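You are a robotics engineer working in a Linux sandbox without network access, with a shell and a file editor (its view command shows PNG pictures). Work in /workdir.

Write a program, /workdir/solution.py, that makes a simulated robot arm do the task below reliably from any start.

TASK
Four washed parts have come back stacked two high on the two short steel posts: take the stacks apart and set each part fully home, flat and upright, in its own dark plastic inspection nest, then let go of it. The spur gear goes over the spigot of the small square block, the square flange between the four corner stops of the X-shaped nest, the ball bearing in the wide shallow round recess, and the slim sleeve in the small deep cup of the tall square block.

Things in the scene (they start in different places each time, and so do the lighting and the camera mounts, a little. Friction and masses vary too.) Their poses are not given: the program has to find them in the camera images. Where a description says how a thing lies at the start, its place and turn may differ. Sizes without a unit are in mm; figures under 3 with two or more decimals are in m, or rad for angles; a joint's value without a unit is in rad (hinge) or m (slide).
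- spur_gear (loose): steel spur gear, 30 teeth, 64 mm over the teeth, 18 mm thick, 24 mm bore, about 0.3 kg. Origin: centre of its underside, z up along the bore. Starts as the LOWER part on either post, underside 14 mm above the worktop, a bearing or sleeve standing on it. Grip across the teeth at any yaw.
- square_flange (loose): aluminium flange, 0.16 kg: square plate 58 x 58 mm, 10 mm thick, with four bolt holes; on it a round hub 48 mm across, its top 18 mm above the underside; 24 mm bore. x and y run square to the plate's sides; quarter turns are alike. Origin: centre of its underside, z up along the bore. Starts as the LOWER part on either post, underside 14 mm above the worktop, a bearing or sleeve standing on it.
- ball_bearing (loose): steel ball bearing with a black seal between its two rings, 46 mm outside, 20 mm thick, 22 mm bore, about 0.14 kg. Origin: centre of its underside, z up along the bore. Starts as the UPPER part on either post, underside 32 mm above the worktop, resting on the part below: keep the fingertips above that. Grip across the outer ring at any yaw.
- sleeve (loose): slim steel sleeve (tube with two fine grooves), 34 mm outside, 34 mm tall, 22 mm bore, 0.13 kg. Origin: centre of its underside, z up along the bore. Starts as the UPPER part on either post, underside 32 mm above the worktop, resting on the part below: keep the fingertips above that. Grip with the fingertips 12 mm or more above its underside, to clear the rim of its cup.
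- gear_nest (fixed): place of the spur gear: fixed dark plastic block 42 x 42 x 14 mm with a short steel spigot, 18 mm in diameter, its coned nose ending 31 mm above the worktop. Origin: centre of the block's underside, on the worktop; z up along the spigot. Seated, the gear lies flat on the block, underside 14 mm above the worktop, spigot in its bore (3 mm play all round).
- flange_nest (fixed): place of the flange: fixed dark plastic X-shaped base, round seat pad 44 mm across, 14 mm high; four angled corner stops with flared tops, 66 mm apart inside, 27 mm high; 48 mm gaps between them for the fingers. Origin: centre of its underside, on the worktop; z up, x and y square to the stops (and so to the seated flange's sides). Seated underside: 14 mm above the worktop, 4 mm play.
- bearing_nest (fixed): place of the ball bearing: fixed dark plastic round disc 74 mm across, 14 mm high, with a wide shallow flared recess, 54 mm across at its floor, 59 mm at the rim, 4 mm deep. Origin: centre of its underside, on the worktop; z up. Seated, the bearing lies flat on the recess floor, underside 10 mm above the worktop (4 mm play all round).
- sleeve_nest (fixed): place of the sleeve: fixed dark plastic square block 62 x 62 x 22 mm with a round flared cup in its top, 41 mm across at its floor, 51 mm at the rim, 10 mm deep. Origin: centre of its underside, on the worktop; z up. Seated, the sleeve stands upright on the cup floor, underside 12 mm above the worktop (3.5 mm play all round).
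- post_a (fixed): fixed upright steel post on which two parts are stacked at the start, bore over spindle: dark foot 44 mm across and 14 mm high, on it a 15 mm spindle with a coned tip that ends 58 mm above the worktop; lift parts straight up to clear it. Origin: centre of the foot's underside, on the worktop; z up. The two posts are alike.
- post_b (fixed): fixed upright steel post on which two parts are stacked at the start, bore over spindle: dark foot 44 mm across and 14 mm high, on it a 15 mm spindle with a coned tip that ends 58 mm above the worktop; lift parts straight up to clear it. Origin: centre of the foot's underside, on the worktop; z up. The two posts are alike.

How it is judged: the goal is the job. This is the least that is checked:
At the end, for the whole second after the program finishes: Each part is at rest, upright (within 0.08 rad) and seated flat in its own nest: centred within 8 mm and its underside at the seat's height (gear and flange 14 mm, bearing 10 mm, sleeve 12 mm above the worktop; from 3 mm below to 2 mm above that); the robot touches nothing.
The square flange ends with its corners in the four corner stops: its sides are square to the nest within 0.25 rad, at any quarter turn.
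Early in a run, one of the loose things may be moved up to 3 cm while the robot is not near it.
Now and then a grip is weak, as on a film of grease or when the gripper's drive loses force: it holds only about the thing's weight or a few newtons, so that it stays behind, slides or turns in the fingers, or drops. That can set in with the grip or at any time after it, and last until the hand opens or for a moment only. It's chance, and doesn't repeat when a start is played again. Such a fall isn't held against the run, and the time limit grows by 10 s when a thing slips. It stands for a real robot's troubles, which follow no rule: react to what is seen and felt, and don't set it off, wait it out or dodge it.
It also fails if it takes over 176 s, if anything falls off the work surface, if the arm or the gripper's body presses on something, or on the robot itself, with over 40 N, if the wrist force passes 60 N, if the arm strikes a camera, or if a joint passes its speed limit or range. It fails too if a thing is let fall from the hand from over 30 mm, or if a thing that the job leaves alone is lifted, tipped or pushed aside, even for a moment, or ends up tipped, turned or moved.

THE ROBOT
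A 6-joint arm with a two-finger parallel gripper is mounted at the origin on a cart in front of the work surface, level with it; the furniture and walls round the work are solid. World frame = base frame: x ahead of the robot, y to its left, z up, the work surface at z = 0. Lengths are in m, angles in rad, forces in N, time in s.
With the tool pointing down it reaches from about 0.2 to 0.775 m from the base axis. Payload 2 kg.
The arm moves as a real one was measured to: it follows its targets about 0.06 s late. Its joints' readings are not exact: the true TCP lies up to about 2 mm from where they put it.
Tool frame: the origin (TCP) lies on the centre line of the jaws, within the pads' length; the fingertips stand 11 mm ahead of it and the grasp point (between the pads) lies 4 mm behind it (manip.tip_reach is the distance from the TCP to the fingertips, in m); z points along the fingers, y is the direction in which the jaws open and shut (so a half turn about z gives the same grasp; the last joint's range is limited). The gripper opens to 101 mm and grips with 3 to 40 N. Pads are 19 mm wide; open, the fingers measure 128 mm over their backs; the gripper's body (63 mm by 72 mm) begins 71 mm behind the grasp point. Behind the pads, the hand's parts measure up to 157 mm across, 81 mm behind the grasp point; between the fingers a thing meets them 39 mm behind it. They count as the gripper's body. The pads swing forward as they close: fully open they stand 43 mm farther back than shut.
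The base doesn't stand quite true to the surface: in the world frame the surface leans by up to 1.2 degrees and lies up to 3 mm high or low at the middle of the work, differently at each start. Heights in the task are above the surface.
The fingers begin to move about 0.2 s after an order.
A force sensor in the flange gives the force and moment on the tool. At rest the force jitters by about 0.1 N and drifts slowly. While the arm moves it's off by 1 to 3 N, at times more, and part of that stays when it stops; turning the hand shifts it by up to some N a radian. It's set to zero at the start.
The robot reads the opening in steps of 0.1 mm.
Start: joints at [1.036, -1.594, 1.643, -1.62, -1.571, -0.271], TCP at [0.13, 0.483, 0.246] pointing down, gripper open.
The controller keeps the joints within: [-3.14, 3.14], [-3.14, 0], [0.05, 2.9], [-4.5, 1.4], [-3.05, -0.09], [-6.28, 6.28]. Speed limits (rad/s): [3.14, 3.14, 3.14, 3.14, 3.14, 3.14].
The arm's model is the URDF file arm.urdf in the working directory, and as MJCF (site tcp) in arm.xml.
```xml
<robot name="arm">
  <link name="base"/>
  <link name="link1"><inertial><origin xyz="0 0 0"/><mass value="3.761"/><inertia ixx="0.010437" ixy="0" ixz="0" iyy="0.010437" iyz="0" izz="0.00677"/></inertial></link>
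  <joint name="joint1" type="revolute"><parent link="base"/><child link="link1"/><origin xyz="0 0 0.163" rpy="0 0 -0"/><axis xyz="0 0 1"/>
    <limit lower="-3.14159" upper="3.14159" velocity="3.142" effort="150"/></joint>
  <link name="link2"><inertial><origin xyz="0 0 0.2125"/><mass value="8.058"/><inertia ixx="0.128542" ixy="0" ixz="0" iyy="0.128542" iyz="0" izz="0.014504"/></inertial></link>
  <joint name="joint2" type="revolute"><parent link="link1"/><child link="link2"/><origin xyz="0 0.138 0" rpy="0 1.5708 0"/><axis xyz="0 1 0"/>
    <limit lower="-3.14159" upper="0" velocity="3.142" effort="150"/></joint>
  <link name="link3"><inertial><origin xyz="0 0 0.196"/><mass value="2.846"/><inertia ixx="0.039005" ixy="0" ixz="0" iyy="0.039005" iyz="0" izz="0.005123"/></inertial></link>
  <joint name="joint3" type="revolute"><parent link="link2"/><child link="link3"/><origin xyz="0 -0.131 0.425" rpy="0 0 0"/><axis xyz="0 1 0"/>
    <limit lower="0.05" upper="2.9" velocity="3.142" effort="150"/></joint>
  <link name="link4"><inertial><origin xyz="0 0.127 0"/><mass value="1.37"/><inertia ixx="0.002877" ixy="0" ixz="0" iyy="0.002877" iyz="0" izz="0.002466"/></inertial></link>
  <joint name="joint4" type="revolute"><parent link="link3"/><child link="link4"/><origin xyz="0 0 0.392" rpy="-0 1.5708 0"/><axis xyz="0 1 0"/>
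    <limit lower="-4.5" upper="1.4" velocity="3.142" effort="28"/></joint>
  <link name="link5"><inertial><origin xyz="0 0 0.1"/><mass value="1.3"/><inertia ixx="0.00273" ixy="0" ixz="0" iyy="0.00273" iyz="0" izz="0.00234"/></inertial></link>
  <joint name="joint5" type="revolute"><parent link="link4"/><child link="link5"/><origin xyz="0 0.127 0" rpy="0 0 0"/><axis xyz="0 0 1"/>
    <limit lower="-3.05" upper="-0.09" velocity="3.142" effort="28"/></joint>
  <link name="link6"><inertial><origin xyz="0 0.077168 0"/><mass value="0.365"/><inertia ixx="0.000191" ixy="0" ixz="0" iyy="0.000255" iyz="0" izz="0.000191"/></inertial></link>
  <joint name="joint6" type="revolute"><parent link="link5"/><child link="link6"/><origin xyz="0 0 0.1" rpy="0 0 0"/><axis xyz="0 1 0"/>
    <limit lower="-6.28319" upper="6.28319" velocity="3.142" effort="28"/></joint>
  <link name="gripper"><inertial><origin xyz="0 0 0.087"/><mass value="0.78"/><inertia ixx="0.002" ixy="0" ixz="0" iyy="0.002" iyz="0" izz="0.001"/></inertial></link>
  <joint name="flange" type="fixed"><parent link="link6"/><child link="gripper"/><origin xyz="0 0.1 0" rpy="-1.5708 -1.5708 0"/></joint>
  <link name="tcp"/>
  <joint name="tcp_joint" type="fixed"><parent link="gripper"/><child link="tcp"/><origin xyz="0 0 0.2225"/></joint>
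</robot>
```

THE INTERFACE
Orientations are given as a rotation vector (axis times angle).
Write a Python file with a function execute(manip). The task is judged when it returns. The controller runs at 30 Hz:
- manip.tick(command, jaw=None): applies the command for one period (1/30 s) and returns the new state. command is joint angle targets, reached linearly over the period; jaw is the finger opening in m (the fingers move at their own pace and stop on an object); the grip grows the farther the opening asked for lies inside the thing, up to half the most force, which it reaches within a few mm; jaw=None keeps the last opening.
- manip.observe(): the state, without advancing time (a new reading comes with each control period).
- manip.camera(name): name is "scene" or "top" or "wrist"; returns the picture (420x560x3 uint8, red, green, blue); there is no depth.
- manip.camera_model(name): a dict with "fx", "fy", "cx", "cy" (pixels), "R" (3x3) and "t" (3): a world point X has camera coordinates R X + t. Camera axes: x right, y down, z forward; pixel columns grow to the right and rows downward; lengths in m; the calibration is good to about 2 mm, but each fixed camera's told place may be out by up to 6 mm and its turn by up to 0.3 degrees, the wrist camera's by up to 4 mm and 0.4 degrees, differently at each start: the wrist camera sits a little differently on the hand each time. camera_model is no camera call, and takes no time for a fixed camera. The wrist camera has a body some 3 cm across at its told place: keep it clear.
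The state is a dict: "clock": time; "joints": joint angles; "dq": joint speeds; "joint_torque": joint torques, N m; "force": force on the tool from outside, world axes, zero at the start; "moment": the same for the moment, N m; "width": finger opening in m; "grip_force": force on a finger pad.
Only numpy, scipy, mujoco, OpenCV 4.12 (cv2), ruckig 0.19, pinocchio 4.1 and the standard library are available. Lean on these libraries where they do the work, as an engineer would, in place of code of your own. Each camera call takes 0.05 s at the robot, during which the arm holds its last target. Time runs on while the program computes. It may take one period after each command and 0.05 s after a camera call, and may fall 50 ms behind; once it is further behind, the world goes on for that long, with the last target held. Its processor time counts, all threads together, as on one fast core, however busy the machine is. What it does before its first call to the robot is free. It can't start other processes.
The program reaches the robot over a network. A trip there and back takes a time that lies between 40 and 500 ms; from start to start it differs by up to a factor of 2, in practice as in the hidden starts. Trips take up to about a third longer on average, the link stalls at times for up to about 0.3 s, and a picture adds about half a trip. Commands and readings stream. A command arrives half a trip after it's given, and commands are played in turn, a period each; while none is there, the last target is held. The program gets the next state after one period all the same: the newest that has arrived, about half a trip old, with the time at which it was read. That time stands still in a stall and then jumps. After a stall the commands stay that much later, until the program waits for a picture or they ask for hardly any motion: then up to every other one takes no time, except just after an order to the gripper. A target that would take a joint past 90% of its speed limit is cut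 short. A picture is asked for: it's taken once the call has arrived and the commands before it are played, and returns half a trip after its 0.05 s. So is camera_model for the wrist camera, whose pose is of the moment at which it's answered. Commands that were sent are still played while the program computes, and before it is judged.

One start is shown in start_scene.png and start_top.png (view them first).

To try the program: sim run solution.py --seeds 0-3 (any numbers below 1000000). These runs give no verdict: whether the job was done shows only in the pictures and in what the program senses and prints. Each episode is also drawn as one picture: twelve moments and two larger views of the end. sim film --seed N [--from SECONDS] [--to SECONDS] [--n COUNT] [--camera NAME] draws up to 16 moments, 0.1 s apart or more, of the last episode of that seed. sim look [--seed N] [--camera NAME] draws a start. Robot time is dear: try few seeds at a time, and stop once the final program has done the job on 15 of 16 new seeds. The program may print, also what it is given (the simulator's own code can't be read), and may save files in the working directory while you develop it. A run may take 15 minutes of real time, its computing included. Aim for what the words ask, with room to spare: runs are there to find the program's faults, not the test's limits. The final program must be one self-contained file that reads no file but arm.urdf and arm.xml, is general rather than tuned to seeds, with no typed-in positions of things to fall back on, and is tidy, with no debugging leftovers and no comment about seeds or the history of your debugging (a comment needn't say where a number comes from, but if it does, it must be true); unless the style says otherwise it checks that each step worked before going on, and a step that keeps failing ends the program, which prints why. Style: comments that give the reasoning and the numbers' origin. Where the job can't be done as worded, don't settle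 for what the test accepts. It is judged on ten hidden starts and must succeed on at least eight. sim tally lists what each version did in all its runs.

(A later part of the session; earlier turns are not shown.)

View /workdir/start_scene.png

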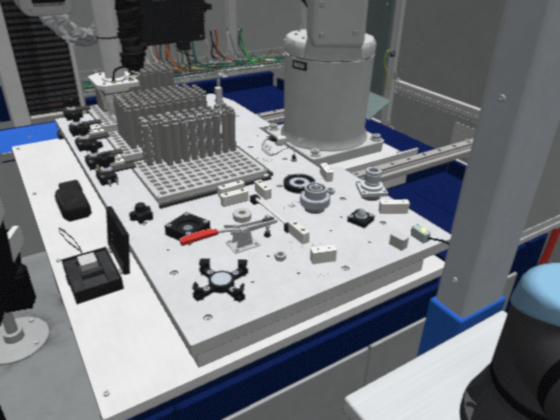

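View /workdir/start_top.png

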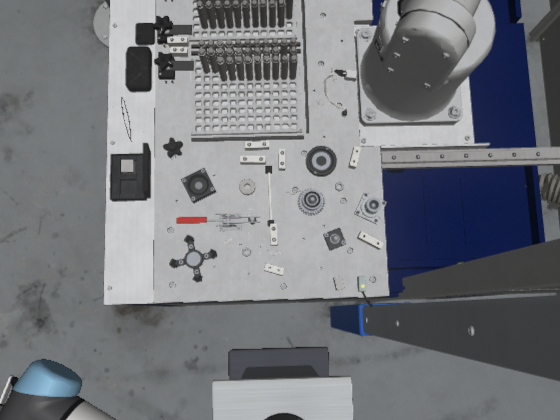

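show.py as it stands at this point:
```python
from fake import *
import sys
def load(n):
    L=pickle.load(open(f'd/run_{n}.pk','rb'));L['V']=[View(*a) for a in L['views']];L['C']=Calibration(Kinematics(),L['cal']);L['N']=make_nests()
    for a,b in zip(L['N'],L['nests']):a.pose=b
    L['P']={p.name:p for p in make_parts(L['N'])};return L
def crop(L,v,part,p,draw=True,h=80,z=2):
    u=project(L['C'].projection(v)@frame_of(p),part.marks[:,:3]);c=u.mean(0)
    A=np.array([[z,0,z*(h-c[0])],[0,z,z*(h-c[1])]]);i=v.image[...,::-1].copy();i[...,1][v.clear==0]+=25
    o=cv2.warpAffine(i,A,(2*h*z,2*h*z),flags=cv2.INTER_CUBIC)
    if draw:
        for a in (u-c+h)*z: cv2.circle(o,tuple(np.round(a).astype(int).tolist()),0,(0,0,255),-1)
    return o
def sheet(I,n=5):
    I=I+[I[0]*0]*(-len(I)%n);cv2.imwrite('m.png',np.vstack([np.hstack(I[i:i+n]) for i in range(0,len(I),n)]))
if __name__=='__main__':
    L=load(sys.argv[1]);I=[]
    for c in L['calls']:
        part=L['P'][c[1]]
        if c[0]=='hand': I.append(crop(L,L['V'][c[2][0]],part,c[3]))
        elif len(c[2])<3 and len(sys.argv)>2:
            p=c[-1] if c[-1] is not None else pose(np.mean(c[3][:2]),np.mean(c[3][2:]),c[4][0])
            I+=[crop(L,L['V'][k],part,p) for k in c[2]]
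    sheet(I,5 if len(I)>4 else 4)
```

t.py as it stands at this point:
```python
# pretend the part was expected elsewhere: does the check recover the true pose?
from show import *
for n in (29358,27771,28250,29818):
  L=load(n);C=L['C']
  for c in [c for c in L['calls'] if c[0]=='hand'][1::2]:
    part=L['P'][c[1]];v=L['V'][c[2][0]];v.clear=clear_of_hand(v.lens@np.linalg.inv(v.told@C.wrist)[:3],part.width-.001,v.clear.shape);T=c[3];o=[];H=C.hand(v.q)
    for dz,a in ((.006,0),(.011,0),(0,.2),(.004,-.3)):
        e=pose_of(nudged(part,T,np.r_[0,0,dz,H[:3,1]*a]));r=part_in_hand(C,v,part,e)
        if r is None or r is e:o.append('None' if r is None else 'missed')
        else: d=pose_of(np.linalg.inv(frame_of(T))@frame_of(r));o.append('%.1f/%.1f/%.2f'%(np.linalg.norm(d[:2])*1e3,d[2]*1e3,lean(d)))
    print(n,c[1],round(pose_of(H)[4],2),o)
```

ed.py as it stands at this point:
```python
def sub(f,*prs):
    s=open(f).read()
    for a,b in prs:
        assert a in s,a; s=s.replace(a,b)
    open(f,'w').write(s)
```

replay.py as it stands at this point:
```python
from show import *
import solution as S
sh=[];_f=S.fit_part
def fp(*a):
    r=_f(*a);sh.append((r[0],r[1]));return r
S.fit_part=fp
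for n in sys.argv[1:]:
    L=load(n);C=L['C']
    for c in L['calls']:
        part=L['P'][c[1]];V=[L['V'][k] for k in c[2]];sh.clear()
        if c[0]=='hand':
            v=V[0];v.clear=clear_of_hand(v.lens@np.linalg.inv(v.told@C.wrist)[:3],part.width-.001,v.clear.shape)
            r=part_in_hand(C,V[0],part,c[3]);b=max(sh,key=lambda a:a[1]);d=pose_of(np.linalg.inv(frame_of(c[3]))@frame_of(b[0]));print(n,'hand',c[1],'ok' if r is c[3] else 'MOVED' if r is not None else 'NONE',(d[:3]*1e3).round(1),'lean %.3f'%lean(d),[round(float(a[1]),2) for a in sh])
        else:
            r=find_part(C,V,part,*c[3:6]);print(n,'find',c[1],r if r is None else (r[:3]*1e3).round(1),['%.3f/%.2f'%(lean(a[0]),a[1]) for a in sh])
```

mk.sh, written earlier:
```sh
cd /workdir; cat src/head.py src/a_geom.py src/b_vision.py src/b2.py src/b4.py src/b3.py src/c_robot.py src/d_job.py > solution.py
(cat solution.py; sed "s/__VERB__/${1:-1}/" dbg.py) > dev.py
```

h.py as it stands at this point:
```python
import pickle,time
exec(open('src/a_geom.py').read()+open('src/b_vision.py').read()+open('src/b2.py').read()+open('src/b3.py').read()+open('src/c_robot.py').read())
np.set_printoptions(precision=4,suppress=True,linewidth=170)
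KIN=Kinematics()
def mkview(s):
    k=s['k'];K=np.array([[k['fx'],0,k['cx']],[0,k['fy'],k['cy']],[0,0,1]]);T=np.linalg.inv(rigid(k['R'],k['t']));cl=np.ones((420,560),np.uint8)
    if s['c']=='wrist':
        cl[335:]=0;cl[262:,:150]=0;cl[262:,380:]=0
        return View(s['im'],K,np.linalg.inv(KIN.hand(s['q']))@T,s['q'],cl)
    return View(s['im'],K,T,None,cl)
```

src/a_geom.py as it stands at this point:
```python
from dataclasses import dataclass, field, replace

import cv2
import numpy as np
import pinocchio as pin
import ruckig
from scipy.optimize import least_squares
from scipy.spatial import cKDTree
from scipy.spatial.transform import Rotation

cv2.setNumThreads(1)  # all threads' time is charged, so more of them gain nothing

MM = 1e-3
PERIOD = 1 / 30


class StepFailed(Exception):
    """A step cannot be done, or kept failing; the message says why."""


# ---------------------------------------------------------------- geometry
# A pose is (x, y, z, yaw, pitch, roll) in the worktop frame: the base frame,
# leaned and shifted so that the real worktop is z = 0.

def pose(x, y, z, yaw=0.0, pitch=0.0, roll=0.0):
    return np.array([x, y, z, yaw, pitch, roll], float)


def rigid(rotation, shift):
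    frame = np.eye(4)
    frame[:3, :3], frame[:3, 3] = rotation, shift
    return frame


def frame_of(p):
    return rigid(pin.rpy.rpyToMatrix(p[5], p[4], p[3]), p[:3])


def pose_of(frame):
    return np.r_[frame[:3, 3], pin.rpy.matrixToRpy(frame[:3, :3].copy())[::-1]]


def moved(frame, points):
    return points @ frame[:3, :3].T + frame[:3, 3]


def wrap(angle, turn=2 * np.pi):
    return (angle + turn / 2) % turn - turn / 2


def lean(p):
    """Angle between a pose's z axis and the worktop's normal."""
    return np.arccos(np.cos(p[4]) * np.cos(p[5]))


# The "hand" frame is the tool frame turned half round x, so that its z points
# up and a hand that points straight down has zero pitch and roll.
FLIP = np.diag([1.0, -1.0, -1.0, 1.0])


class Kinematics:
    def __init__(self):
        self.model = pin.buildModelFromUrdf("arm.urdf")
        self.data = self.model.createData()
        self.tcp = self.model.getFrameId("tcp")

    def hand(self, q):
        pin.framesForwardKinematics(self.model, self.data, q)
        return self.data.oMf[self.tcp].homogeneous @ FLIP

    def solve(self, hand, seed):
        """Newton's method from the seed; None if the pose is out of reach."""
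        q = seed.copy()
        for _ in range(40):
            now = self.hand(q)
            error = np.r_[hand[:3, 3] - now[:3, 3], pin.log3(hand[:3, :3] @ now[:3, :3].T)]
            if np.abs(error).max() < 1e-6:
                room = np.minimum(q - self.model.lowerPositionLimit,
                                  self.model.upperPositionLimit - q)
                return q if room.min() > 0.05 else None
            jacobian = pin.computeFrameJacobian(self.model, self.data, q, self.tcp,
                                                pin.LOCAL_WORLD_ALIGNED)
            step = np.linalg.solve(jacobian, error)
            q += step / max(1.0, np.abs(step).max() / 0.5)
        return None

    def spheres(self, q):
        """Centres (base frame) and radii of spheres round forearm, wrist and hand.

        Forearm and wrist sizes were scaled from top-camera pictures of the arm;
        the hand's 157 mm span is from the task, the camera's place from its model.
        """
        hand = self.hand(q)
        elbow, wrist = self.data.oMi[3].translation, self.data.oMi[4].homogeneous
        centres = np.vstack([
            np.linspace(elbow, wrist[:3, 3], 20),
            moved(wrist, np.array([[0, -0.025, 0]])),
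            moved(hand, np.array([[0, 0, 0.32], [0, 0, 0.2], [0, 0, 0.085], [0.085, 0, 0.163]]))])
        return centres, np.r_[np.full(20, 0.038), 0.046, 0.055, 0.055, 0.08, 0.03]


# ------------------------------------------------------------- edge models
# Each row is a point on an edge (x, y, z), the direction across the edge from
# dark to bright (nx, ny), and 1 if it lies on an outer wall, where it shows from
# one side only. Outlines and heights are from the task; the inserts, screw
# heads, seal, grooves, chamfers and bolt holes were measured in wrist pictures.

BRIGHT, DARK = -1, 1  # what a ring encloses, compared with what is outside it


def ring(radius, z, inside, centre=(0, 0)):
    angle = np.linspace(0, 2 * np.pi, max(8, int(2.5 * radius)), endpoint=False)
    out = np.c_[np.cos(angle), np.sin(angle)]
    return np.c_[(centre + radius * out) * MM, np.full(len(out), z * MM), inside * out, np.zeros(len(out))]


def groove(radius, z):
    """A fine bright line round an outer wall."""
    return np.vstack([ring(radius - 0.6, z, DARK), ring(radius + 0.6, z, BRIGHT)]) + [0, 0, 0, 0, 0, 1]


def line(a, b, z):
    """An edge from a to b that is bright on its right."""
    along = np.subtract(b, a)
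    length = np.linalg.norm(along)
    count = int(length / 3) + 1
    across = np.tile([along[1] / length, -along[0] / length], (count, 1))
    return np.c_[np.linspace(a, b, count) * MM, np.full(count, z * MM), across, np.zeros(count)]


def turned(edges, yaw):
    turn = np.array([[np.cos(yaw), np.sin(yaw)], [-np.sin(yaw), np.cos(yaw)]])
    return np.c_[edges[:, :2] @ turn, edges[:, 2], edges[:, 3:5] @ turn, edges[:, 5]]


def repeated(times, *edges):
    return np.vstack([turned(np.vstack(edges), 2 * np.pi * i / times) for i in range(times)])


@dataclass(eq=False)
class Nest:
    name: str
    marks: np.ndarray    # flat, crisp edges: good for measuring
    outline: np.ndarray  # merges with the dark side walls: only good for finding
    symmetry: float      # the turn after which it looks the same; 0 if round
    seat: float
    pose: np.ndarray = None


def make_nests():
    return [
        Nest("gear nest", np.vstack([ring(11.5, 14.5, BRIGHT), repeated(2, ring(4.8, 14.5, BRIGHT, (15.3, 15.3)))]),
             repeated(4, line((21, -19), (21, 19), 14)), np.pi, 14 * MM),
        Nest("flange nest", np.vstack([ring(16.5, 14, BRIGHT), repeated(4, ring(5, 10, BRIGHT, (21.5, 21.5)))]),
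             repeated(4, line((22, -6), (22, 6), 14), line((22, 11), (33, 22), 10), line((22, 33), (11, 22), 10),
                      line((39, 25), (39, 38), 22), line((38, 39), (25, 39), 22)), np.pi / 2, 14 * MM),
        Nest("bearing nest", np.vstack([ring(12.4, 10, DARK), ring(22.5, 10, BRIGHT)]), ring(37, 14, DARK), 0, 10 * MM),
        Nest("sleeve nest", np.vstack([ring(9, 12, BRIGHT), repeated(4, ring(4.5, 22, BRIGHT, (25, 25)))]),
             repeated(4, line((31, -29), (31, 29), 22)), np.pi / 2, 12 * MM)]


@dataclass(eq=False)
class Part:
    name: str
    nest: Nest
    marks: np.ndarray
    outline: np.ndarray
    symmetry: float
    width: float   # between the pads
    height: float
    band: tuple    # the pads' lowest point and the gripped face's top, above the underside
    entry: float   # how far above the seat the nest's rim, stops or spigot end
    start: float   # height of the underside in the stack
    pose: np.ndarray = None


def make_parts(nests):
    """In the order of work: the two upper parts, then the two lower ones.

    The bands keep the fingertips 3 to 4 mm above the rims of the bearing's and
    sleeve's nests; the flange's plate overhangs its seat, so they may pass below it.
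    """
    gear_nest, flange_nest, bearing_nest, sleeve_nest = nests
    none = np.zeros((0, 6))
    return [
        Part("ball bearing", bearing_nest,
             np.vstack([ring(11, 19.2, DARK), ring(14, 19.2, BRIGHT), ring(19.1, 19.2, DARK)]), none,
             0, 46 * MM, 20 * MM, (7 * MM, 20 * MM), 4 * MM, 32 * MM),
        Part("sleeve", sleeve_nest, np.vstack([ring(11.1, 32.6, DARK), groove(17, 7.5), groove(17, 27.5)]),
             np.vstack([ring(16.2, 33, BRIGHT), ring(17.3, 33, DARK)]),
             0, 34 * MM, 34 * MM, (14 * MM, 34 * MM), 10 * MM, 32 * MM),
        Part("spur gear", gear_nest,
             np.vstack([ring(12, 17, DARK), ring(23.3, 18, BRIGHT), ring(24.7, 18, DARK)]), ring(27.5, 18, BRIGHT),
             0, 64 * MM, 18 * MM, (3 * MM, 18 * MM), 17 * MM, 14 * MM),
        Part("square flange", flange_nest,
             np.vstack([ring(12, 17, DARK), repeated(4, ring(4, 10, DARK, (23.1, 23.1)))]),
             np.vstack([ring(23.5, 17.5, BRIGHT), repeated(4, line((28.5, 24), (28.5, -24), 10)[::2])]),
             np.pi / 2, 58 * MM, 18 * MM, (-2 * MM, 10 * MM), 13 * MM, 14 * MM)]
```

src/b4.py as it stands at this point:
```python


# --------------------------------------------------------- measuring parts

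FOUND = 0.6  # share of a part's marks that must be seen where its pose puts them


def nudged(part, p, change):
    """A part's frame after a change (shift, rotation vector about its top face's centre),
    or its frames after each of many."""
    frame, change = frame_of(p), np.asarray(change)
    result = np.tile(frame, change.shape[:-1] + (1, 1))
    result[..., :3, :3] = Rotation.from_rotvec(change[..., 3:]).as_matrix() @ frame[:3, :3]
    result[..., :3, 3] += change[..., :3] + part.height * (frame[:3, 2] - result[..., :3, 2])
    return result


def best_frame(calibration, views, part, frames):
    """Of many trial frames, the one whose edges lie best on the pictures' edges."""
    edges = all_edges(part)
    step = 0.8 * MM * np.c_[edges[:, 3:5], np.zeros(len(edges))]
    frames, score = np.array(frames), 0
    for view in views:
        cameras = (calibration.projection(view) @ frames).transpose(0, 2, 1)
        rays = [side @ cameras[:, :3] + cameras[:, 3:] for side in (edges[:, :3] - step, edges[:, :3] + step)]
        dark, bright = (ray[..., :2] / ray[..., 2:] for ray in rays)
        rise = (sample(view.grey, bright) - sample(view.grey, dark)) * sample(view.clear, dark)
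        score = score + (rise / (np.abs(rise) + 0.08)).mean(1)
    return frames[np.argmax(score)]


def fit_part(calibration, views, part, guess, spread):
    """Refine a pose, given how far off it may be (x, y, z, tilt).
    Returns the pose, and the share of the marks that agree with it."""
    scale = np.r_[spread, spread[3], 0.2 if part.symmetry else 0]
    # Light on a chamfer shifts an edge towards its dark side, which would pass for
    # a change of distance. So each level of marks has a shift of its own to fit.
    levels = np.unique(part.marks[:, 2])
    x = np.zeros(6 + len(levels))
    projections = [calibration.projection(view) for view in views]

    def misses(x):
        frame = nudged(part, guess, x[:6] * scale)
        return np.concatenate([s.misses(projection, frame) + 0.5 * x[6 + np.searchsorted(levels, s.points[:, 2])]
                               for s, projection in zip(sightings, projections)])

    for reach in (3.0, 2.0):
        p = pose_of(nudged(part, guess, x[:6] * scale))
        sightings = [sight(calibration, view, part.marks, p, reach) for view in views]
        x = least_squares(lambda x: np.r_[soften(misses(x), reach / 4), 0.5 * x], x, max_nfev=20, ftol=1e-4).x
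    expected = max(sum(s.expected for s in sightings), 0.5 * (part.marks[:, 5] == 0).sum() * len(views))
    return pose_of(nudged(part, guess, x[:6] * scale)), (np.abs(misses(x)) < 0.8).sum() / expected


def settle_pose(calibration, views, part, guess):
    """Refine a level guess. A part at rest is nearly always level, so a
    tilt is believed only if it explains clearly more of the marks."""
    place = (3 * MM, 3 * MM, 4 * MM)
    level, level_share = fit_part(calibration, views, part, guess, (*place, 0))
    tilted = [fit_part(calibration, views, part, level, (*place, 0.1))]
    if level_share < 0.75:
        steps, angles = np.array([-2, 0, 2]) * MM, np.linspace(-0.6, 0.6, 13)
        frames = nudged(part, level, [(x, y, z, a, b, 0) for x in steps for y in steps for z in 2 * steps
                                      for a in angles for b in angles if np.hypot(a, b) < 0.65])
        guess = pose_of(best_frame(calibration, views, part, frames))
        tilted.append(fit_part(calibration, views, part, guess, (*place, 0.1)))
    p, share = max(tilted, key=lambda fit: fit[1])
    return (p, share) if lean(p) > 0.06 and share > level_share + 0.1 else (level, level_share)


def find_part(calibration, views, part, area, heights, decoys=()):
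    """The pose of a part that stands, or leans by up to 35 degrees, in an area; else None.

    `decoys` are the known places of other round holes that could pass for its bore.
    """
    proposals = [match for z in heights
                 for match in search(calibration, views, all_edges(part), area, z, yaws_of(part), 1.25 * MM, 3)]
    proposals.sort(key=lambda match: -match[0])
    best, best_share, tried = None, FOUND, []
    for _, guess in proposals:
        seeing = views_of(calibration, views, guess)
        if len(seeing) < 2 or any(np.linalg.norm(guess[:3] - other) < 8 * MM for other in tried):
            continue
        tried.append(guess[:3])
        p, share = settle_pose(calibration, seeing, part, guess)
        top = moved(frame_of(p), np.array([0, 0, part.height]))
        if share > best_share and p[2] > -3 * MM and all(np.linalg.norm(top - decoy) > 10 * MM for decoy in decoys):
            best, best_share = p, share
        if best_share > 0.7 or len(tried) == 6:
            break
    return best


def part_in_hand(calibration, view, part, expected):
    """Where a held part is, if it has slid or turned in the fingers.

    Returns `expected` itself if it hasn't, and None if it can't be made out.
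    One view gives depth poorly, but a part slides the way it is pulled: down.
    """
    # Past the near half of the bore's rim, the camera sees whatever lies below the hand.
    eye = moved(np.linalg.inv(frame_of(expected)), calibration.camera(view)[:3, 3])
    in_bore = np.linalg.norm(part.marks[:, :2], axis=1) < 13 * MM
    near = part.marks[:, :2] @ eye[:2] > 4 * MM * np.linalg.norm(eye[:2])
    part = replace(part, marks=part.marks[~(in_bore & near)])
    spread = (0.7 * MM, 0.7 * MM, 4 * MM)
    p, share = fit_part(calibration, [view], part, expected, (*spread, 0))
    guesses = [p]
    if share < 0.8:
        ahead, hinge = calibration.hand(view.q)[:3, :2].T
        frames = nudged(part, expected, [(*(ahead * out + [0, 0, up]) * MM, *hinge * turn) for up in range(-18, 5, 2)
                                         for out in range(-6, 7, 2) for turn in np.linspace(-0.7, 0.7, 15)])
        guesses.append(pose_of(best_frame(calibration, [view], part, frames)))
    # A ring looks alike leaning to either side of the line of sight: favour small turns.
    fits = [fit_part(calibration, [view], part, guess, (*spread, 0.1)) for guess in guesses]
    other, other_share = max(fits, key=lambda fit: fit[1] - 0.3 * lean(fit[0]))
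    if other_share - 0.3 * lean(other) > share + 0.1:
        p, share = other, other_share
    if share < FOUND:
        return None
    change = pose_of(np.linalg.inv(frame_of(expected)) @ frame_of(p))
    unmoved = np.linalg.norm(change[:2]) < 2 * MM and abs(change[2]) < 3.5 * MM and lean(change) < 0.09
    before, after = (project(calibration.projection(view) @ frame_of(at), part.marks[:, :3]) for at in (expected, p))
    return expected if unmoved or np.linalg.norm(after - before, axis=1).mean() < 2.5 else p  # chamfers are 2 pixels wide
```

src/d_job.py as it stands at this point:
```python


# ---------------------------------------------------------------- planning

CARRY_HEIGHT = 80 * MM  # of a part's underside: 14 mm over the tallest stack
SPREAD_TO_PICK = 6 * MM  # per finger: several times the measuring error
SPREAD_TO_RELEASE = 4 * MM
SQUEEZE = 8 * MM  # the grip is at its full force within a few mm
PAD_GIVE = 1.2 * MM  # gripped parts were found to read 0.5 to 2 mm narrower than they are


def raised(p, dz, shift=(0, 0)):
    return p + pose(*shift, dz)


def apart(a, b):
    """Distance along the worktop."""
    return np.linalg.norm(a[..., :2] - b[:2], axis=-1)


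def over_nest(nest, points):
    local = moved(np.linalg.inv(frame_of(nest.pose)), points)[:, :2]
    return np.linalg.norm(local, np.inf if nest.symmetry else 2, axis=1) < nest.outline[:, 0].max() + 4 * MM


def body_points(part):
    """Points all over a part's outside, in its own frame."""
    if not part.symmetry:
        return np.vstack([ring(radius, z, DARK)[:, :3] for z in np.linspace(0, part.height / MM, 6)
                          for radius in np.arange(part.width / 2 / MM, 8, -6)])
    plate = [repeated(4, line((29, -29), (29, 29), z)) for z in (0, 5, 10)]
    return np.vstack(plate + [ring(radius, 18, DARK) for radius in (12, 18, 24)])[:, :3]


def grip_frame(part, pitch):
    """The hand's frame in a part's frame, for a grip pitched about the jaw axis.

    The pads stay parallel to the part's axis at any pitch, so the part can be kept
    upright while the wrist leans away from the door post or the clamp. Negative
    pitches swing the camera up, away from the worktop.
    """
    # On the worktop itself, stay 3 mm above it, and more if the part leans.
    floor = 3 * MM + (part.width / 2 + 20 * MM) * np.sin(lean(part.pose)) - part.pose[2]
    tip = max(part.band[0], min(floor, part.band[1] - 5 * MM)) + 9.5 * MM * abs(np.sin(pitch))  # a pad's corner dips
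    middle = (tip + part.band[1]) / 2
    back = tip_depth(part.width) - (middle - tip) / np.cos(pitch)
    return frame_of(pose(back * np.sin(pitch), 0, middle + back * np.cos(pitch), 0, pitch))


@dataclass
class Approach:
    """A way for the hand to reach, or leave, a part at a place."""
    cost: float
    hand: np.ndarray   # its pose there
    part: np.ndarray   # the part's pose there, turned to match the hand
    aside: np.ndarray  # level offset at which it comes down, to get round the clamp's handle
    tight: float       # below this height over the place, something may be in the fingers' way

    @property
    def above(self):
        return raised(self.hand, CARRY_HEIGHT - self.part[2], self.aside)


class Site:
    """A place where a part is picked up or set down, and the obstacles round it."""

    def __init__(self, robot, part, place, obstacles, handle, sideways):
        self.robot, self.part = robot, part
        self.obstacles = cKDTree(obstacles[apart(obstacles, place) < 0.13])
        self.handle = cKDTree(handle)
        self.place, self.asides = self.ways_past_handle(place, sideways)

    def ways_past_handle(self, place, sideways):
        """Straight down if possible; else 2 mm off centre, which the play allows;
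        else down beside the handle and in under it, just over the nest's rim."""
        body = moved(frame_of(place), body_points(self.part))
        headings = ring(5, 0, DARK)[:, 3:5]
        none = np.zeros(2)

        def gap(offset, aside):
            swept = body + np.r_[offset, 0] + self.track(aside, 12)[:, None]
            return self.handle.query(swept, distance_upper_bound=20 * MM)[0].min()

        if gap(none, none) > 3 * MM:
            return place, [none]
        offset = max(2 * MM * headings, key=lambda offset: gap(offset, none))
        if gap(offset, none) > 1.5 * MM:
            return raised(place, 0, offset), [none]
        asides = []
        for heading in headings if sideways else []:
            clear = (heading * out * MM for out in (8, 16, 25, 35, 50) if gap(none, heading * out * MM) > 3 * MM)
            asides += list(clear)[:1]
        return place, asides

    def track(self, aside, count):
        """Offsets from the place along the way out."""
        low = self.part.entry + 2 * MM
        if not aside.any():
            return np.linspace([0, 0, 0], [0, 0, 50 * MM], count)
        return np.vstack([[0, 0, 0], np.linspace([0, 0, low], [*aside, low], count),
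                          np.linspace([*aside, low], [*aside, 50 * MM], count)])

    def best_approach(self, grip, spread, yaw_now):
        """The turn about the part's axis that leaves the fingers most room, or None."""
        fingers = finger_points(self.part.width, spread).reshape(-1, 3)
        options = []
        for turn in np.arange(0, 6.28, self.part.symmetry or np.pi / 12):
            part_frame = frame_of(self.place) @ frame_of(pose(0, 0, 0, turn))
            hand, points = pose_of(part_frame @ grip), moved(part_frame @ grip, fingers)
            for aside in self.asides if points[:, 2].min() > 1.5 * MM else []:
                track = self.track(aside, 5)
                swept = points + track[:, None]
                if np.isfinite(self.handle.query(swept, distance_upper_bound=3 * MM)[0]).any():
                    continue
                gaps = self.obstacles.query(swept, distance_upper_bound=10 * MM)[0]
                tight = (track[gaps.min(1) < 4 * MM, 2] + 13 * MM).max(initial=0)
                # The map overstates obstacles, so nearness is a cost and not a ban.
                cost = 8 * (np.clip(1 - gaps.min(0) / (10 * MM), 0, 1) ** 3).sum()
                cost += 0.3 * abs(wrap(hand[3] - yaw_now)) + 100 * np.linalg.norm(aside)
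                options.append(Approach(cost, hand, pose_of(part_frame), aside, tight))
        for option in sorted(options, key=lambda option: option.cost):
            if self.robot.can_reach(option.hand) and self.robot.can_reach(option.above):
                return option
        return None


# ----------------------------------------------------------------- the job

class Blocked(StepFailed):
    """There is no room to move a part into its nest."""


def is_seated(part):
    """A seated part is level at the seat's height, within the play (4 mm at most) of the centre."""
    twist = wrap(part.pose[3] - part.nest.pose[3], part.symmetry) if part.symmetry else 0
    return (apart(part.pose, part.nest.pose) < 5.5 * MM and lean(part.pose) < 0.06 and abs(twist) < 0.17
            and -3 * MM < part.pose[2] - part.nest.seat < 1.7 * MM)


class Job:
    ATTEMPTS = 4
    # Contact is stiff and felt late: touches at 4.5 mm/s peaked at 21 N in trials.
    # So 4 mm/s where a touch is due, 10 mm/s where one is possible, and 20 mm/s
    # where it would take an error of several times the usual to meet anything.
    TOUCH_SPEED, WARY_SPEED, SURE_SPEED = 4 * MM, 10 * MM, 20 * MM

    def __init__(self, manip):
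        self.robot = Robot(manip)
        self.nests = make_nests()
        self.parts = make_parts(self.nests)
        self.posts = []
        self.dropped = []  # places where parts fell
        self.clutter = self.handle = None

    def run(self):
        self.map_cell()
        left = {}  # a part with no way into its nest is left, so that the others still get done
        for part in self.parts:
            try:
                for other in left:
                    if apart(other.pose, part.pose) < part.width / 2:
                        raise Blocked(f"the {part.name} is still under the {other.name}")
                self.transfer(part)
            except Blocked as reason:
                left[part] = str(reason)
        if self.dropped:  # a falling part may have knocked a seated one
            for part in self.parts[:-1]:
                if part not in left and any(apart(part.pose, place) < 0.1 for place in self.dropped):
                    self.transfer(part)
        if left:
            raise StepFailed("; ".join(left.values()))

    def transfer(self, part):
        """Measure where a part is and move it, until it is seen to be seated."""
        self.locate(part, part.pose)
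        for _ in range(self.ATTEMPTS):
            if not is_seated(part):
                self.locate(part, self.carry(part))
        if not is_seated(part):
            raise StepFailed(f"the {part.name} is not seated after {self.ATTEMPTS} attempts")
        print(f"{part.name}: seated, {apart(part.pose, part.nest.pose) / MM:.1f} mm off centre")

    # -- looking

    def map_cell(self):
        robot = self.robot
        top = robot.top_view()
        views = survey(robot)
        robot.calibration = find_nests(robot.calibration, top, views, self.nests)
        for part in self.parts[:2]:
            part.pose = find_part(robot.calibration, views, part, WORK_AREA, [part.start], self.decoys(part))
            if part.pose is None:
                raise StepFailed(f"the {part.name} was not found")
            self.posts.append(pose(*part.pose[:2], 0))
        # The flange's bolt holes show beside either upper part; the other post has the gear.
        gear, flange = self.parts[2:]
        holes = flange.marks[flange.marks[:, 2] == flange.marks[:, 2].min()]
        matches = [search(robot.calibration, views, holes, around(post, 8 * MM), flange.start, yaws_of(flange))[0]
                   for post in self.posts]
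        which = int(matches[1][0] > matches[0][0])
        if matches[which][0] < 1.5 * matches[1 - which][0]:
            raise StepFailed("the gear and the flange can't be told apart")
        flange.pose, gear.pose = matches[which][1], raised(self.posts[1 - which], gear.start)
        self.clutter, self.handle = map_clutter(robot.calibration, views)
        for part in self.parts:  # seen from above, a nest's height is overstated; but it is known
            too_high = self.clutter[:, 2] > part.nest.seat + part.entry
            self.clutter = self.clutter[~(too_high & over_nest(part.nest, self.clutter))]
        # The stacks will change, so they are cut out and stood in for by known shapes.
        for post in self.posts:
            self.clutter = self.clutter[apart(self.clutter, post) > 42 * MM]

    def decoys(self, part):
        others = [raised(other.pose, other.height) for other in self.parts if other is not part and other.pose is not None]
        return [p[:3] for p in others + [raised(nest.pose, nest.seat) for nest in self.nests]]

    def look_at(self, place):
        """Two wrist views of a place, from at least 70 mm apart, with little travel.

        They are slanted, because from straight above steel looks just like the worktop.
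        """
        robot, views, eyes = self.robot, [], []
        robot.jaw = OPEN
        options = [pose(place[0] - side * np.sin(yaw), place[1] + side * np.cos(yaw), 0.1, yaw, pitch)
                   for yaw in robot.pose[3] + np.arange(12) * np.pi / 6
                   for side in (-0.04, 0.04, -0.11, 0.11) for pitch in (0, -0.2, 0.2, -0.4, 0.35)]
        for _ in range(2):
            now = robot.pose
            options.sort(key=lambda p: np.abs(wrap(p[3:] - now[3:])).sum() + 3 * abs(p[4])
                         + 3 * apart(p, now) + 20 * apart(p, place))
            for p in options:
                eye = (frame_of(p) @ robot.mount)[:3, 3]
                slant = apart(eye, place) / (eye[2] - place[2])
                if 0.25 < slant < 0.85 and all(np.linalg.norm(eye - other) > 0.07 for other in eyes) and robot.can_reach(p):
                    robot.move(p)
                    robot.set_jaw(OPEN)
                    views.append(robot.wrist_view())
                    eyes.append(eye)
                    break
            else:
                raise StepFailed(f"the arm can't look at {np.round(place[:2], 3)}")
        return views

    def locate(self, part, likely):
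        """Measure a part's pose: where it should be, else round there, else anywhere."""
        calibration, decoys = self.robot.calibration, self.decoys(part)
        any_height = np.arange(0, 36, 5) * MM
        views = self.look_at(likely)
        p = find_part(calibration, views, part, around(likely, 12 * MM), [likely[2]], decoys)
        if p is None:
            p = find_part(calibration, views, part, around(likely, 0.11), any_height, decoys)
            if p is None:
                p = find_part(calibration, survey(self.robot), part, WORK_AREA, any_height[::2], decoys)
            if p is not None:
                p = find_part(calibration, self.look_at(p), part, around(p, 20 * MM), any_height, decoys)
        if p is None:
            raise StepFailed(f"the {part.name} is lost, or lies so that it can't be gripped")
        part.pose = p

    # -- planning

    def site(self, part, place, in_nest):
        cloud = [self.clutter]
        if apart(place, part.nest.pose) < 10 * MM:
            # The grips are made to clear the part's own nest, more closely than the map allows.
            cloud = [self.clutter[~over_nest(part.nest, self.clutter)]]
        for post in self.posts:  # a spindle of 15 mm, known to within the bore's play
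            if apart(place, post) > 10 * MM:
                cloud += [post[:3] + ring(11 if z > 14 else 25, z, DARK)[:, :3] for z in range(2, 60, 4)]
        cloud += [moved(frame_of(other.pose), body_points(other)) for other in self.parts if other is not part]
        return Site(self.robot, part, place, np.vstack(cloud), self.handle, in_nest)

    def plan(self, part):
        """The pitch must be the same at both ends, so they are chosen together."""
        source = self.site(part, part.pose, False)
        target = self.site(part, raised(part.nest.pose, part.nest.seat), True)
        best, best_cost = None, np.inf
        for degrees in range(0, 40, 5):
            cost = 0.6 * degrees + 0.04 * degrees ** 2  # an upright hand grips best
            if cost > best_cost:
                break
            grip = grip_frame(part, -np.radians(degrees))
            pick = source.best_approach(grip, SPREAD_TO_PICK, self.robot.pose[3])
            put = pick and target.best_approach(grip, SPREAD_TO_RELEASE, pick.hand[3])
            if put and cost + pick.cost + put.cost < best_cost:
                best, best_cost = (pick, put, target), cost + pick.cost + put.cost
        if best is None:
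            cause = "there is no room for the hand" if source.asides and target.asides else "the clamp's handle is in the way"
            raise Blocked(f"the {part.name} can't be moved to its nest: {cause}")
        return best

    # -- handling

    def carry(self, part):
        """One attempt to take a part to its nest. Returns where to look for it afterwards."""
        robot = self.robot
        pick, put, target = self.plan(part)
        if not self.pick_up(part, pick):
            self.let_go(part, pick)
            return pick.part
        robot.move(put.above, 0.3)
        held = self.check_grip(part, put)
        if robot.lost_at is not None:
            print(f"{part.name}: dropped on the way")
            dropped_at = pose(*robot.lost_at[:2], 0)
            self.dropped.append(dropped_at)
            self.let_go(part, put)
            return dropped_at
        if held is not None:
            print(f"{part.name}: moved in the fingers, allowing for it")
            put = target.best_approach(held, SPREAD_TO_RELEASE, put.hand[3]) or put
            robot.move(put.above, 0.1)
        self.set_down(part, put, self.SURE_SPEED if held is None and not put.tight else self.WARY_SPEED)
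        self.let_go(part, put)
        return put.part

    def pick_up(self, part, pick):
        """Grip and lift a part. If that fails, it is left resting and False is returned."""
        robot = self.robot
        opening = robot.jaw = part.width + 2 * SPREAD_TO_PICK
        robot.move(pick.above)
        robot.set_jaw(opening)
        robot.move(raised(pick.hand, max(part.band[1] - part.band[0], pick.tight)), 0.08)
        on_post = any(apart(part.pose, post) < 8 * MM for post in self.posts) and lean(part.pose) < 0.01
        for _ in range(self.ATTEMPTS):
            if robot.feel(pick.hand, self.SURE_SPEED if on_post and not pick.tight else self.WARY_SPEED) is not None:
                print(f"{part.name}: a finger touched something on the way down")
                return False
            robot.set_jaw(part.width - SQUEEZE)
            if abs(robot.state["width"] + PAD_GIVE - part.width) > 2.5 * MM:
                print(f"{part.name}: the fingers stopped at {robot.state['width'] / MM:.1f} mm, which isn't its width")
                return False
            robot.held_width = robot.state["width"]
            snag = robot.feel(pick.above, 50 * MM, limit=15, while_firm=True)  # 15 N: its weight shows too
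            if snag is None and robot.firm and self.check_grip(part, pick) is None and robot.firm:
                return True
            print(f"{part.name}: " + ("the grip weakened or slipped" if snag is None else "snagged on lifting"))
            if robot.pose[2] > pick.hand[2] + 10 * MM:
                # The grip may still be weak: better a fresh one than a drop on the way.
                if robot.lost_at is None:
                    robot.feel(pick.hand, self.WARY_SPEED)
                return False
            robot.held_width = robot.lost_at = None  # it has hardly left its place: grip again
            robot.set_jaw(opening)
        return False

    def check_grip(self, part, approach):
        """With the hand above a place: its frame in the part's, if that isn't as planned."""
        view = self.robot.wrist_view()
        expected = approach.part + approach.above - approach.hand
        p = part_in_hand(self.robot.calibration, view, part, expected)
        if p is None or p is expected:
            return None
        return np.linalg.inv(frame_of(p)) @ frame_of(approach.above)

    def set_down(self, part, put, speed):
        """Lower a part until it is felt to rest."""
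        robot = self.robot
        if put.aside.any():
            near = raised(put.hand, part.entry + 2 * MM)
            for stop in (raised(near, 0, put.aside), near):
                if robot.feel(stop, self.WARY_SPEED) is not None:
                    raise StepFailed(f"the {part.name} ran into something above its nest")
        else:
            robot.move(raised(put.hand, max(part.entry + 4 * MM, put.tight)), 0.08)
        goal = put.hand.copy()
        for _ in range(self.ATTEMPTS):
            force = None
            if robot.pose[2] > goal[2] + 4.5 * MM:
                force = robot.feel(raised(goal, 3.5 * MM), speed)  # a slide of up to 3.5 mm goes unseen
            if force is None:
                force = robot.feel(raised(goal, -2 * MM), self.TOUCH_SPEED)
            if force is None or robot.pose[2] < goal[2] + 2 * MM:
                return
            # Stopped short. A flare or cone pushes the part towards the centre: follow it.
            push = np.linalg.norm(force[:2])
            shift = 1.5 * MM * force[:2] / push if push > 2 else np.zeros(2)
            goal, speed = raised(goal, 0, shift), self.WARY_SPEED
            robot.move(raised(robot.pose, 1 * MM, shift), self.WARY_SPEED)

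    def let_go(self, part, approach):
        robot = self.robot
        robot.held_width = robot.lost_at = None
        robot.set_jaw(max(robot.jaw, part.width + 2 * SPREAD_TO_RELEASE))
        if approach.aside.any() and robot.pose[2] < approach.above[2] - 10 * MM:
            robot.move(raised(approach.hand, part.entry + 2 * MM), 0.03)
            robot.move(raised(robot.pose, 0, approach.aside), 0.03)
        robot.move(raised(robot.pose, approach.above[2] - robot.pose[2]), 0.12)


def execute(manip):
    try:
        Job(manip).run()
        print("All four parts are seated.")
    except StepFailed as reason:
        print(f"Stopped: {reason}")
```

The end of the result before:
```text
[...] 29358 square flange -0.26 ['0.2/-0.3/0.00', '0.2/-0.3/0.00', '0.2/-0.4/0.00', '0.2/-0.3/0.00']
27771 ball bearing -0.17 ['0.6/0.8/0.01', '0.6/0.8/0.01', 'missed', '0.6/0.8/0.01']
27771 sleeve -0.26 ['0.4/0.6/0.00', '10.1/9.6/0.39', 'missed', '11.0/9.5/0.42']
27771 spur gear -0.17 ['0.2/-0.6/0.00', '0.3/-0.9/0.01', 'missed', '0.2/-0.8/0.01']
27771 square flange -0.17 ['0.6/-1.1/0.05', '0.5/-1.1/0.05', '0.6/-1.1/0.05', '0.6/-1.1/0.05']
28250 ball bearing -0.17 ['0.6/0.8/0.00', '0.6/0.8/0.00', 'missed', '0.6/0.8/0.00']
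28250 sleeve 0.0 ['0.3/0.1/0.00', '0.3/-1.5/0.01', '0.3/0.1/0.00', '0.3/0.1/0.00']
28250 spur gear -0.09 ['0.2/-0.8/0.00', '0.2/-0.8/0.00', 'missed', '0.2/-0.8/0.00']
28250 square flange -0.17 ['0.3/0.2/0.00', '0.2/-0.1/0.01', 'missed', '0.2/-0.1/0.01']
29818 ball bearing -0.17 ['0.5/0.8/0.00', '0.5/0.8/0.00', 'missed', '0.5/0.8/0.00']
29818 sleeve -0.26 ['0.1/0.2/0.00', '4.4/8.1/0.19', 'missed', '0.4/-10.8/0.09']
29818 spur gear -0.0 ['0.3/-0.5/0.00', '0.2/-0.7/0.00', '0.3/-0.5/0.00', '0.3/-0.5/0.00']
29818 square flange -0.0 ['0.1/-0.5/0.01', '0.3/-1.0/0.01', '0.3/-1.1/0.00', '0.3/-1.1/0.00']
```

```bash
cd /workdir; cat > t.py <<'E'
from show import *
I=[]
for n in (28965,28250,29818,32184):
  L=load(n)
  for c in L['calls']:
    if c[0]=='find' and 'gear' in c[1]:
        I.append(crop(L,L['V'][c[2][0]],L['P'][c[1]],c[-1],False,56,4))
        v=L['V'][c[2][0]];p=c[-1];d=L['C'].camera(v)[:2,3]-p[:2]
        for side in (0,1.57,3.14):
          a=np.arctan2(d[1],d[0])+side+np.linspace(-.5,.5,25);r=np.arange(14,30,.25)
          X=p[:3]+np.stack(np.broadcast_arrays(r[:,None]*MM*np.cos(a),r[:,None]*MM*np.sin(a),.0175),-1)
          g=sample(v.grey,project(L['C'].projection(v),X)).mean(1);m=np.median(g[:48]);print(n,side,[(float(r[k]),round(float(m-g[k]),2)) for k in range(1,len(r)-1) if g[k]<g[k-1] and g[k]<g[k+1] and m-g[k]>.015])
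sheet(I,4)
E
python3 t.py
```

View /workdir/m.png

```text
28965 0 [(23.75, 0.08)]
28965 1.57 [(19.0, 0.07), (24.25, 0.13), (29.0, 0.07)]
28965 3.14 [(19.0, 0.03)]
28965 0 [(18.75, 0.05), (24.0, 0.06)]
28965 1.57 [(19.0, 0.14), (29.25, 0.13)]
28965 3.14 [(24.5, 0.06)]
28250 0 [(18.75, 0.14), (24.0, 0.03)]
28250 1.57 [(19.0, 0.1), (24.25, 0.08), (29.25, 0.12)]
28250 3.14 [(24.25, 0.13)]
28250 0 [(18.75, 0.08), (24.0, 0.03)]
28250 1.57 [(18.75, 0.09), (24.25, 0.08), (29.25, 0.13)]
28250 3.14 [(24.25, 0.1)]
29818 0 [(18.75, 0.18), (24.0, 0.03)]
29818 1.57 [(18.75, 0.08), (24.0, 0.16), (29.5, 0.22)]
29818 3.14 [(14.25, 0.12), (24.25, 0.16)]
29818 0 [(18.75, 0.18), (24.0, 0.02)]
29818 1.57 [(18.75, 0.1), (24.25, 0.14), (29.5, 0.22)]
29818 3.14 [(24.25, 0.19)]
32184 0 [(18.5, 0.12), (24.0, 0.03)]
32184 1.57 [(19.0, 0.11), (24.25, 0.09), (29.5, 0.14)]
32184 3.14 [(24.25, 0.12)]
32184 0 [(18.75, 0.2), (29.25, 0.16)]
32184 1.57 [(19.0, 0.02), (24.75, 0.45), (29.5, 0.55)]
32184 3.14 [(24.25, 0.21)]
```

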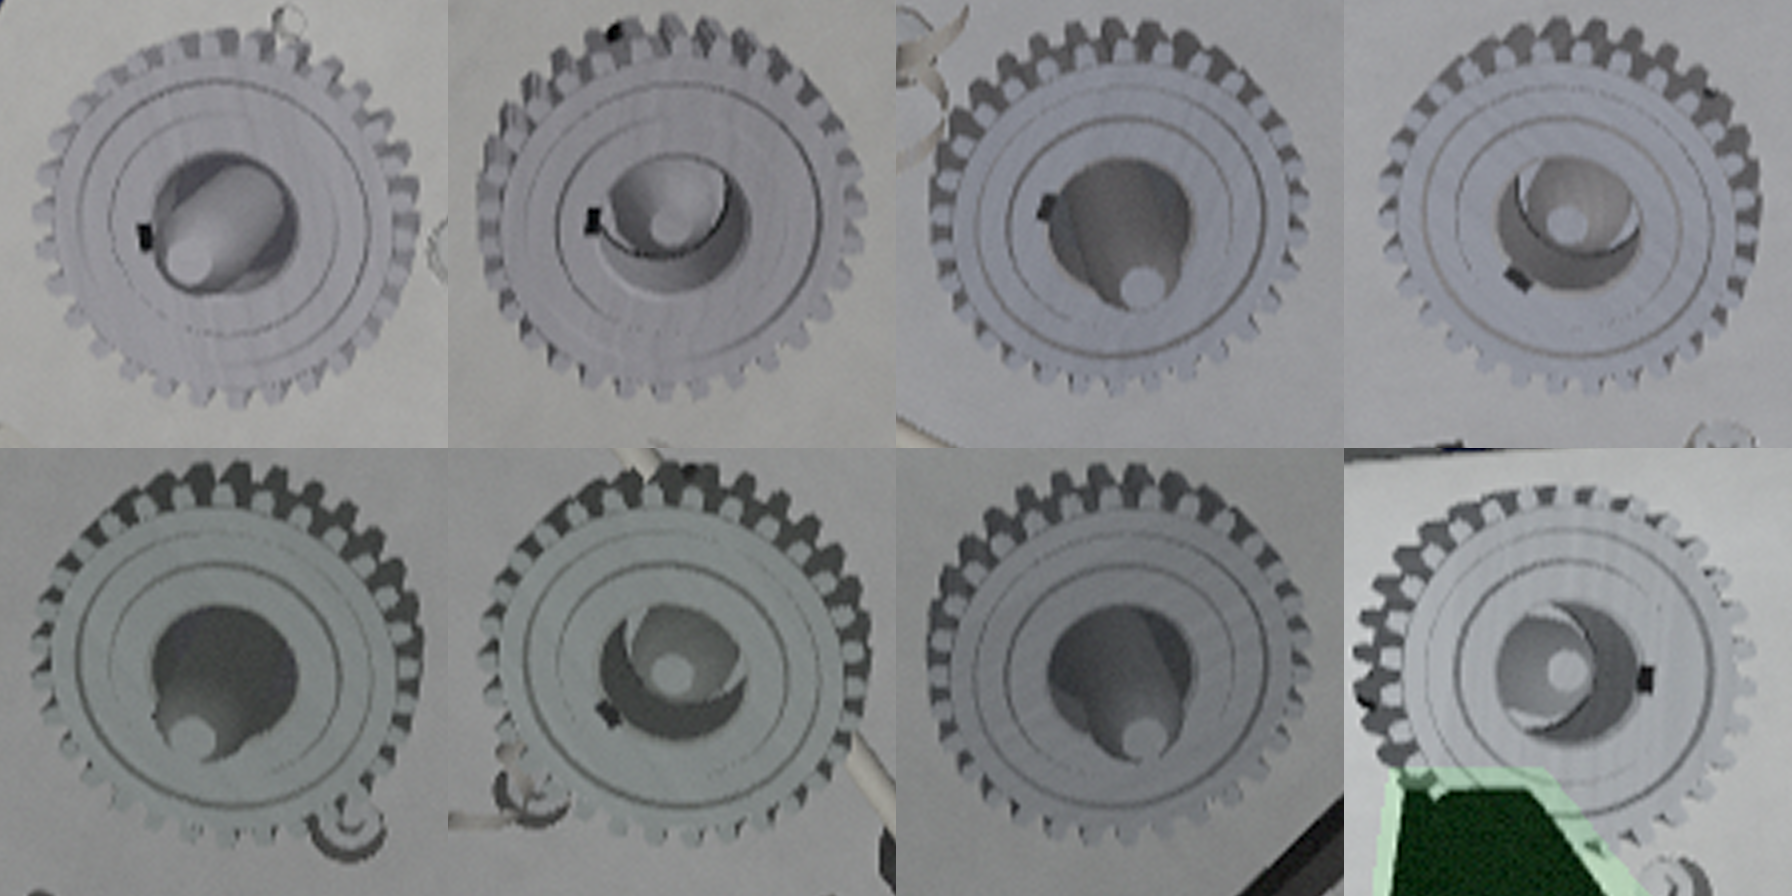

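```bash
cd /workdir; python3 - <<'E'
from ed import sub
sub('src/a_geom.py',("np.vstack([ring(12, 17, DARK), ring(23.3, 18, BRIGHT), ring(24.7, 18, DARK)]), ring(27.5, 18, BRIGHT),\n             0, 64 * MM, 18 * MM, (3 * MM, 18 * MM), 17 * MM, 14 * MM)","np.vstack([ring(12, 17, DARK), step(18.8, 17.5), step(24.2, 17.5)]), ring(28, 17.5, BRIGHT),\n             0, 64 * MM, 18 * MM, (3 * MM, 18 * MM), 17 * MM, 14 * MM, showing=0.8)"),
("def line(",'def step(radius, z):\n    """A fine dark line on a flat face."""\n    return np.vstack([ring(radius - 0.7, z, BRIGHT), ring(radius + 0.7, z, DARK)])\n\n\ndef line('),
("np.vstack([ring(16.2, 33, BRIGHT), ring(17.3, 33, DARK)])","step(16.8, 32.6)"),
("underside in the stack\n","underside in the stack\n    showing: float = 1.0  # share of the marks that show at best: fine lines fade on one side\n"))
s=open('src/a_geom.py').read().replace("def step(","def dark_line(").replace("step(1","dark_line(1").replace("step(2","dark_line(2");open('src/a_geom.py','w').write(s)
sub('src/b4.py',("FOUND = 0.6  # share of a part's marks that must be seen where its pose puts them","# The share of a part's marks that must be seen where its pose puts them. In trials,\n# true poses scored 0.65 to 1, and poses on bare worktop or clutter under 0.3.\nFOUND = 0.5"),
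("    expected = max(sum(s.expected for s in sightings), 0.5 * (part.marks[:, 5] == 0).sum() * len(views))\n","    # A pose must not score well just because it puts most marks out of sight.\n    least = np.where(part.marks[:, 5], 0.12, 0.5).sum() * len(views)\n    expected = part.showing * max(sum(s.expected for s in sightings), least)\n"),
("    return expected if unmoved or np.linalg.norm(after - before, axis=1).mean() < 2.5 else p  # chamfers are 2 pixels wide","    doubtful = np.linalg.norm(after - before, axis=1).mean() < 2.5 and lean(change) < 0.15  # a chamfer's width, in pixels\n    return expected if unmoved or doubtful else p"))
sub('src/d_job.py',("self.set_down(part, put, self.SURE_SPEED if held is None and not put.tight else self.WARY_SPEED)","self.set_down(part, put)"),("put, speed):","put):"),
("robot.pose[2] > goal[2] + 4.5 * MM:","robot.pose[2] > goal[2] + 3 * MM:"),("raised(goal, 3.5 * MM), speed)  # a slide of up to 3.5 mm goes unseen","raised(goal, 1.5 * MM), self.WARY_SPEED)"),("goal, speed = raised(goal, 0, shift), self.WARY_SPEED","goal = raised(goal, 0, shift)"),
("            robot.move(raised(put.hand, max(part.entry + 4 * MM, put.tight)), 0.08)","            slide = part.band[1] - part.band[0]  # the farthest it can have slid and still be held\n            robot.move(raised(put.hand, max(part.entry + 4 * MM, slide, put.tight)), 0.1)"))
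E
sh mk.sh 1; python3 replay.py $(ls d | grep run_ | tr -dc '0-9\n') > rp.txt; grep hand rp.txt | grep -v ' ok '; grep -v None rp.txt | grep find | sed 's/\[[^]]*\]//' | sort -t/ -k2 | head -12 | cut -c1-90
(cat dev.py; echo "SC={'ball bearing':'free','sleeve':'lying'}"; cat inj.py) > devA.py; sim run devA.py --seeds 4
```

```text
27771 hand sleeve MOVED [ -0.7  -0.  -14.5] lean 0.106 [0.59, 0.59, 0.75]
32184 hand square flange NONE [1.9 0.8 0.4] lean 0.054 [0.12, 0.16, 0.15]
32184 hand square flange NONE [-1.7 -0.9  4.1] lean 0.099 [0.1, 0.1, 0.18]
34344 hand sleeve NONE [-12.7  -1.8   9.5] lean 0.486 [0.47, 0.49, 0.59]
33881 find ball bearing  ['0.000/0.40', '0.401/0.94', '0.404/0.94']
33881 find ball bearing  ['0.000/0.45', '0.400/0.93', '0.403/0.94']
29558 find spur gear  ['0.000/0.60', '0.203/1.08', '0.204/1.08']
28965 find spur gear  ['0.000/0.61', '0.022/0.62', '0.022/0.62', '0.000/0.13', '0.021/0.16
32882 find sleeve  ['0.000/0.62', '0.055/0.71', '0.049/0.68', '0.000/0.21', '0.031/0.21', 
28965 find spur gear  ['0.000/0.65', '0.014/0.65', '0.014/0.65', '0.000/0.11', '0.066/0.17
29558 find spur gear  ['0.000/0.65', '0.202/1.12', '0.204/1.12']
32882 find sleeve  ['0.000/0.76', '0.003/0.75']
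29265 find sleeve  ['0.000/0.78', '0.009/0.78']
33881 find sleeve  ['0.000/0.78', '0.056/0.74']
27771 find sleeve  ['0.000/0.79', '0.008/0.74']
33881 find sleeve  ['0.000/0.80', '0.005/0.80']
seed 4: ran (117.73 s, 8.14 s of it while the program computed)
  peaks (forces smoothed over 0.04 s; joint_speed as a share of its limit): {'wrist_N': 10.8, 'joint_speed': 0.58}
  printed:
    26.7 cal [-3.2 15.7  2.1  2.8  0.5  5.8  1.   1.4 -2.7  2.1  1.8 -4.5  1.9 -2.1 -3.8  3.   0.9 -2.2  1.4 -1.6] [array([ 0.5664, -0.0723, -0.0299]), array([ 0.4473, -0.1223,  1.4131]), array([0.6368, 0.1636, 0.0705]), array([ 0.6952, -0.087 ,  1.1298])]
    26.7  find ball bearing [ 0.4277  0.2289  0.0316  0.     -0.      0.    ]
    26.7  find sleeve [ 0.5983 -0.1473  0.032   0.     -0.      0.    ]
    32.9  find ball bearing [ 0.4276  0.2289  0.0318  0.     -0.      0.    ]
    44.3 INJECT free [0.4   0.135]
    46.5  find ball bearing None
    46.5  find ball bearing [ 0.3977  0.1365  0.      0.     -0.      0.    ]
    49.1  find ball bearing [ 0.3976  0.1366  0.0002  0.     -0.      0.    ]
    49.1  plan ball bearing [ 0.398  0.137  0.012 -2.618  0.   ] c0.0   [ 0.637  0.164  0.021 -2.548  0.   ] c0.0  
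    61.8  felt [-1.6074  0.2141  5.8911] 2.7 0.004
    65.5  find ball bearing [ 0.6369  0.1638  0.0098  0.     -0.      0.    ]
    65.5 ball bearing: seated, 0.3 mm off centre
    68.6  find sleeve [ 0.5983 -0.1474  0.0322  0.     -0.      0.    ]
    81.2 INJECT lying [0.4   0.135]
    83.8  find sleeve None
    83.8  find sleeve None
    113.6  find sleeve None
    113.6 Stopped: the sleeve is lost, or lies so that it can't be gripped
    113.6 d/run_33881.pk
seed 4 drawn, picture: /workdir/pics/film_27_4.png
1 run
```

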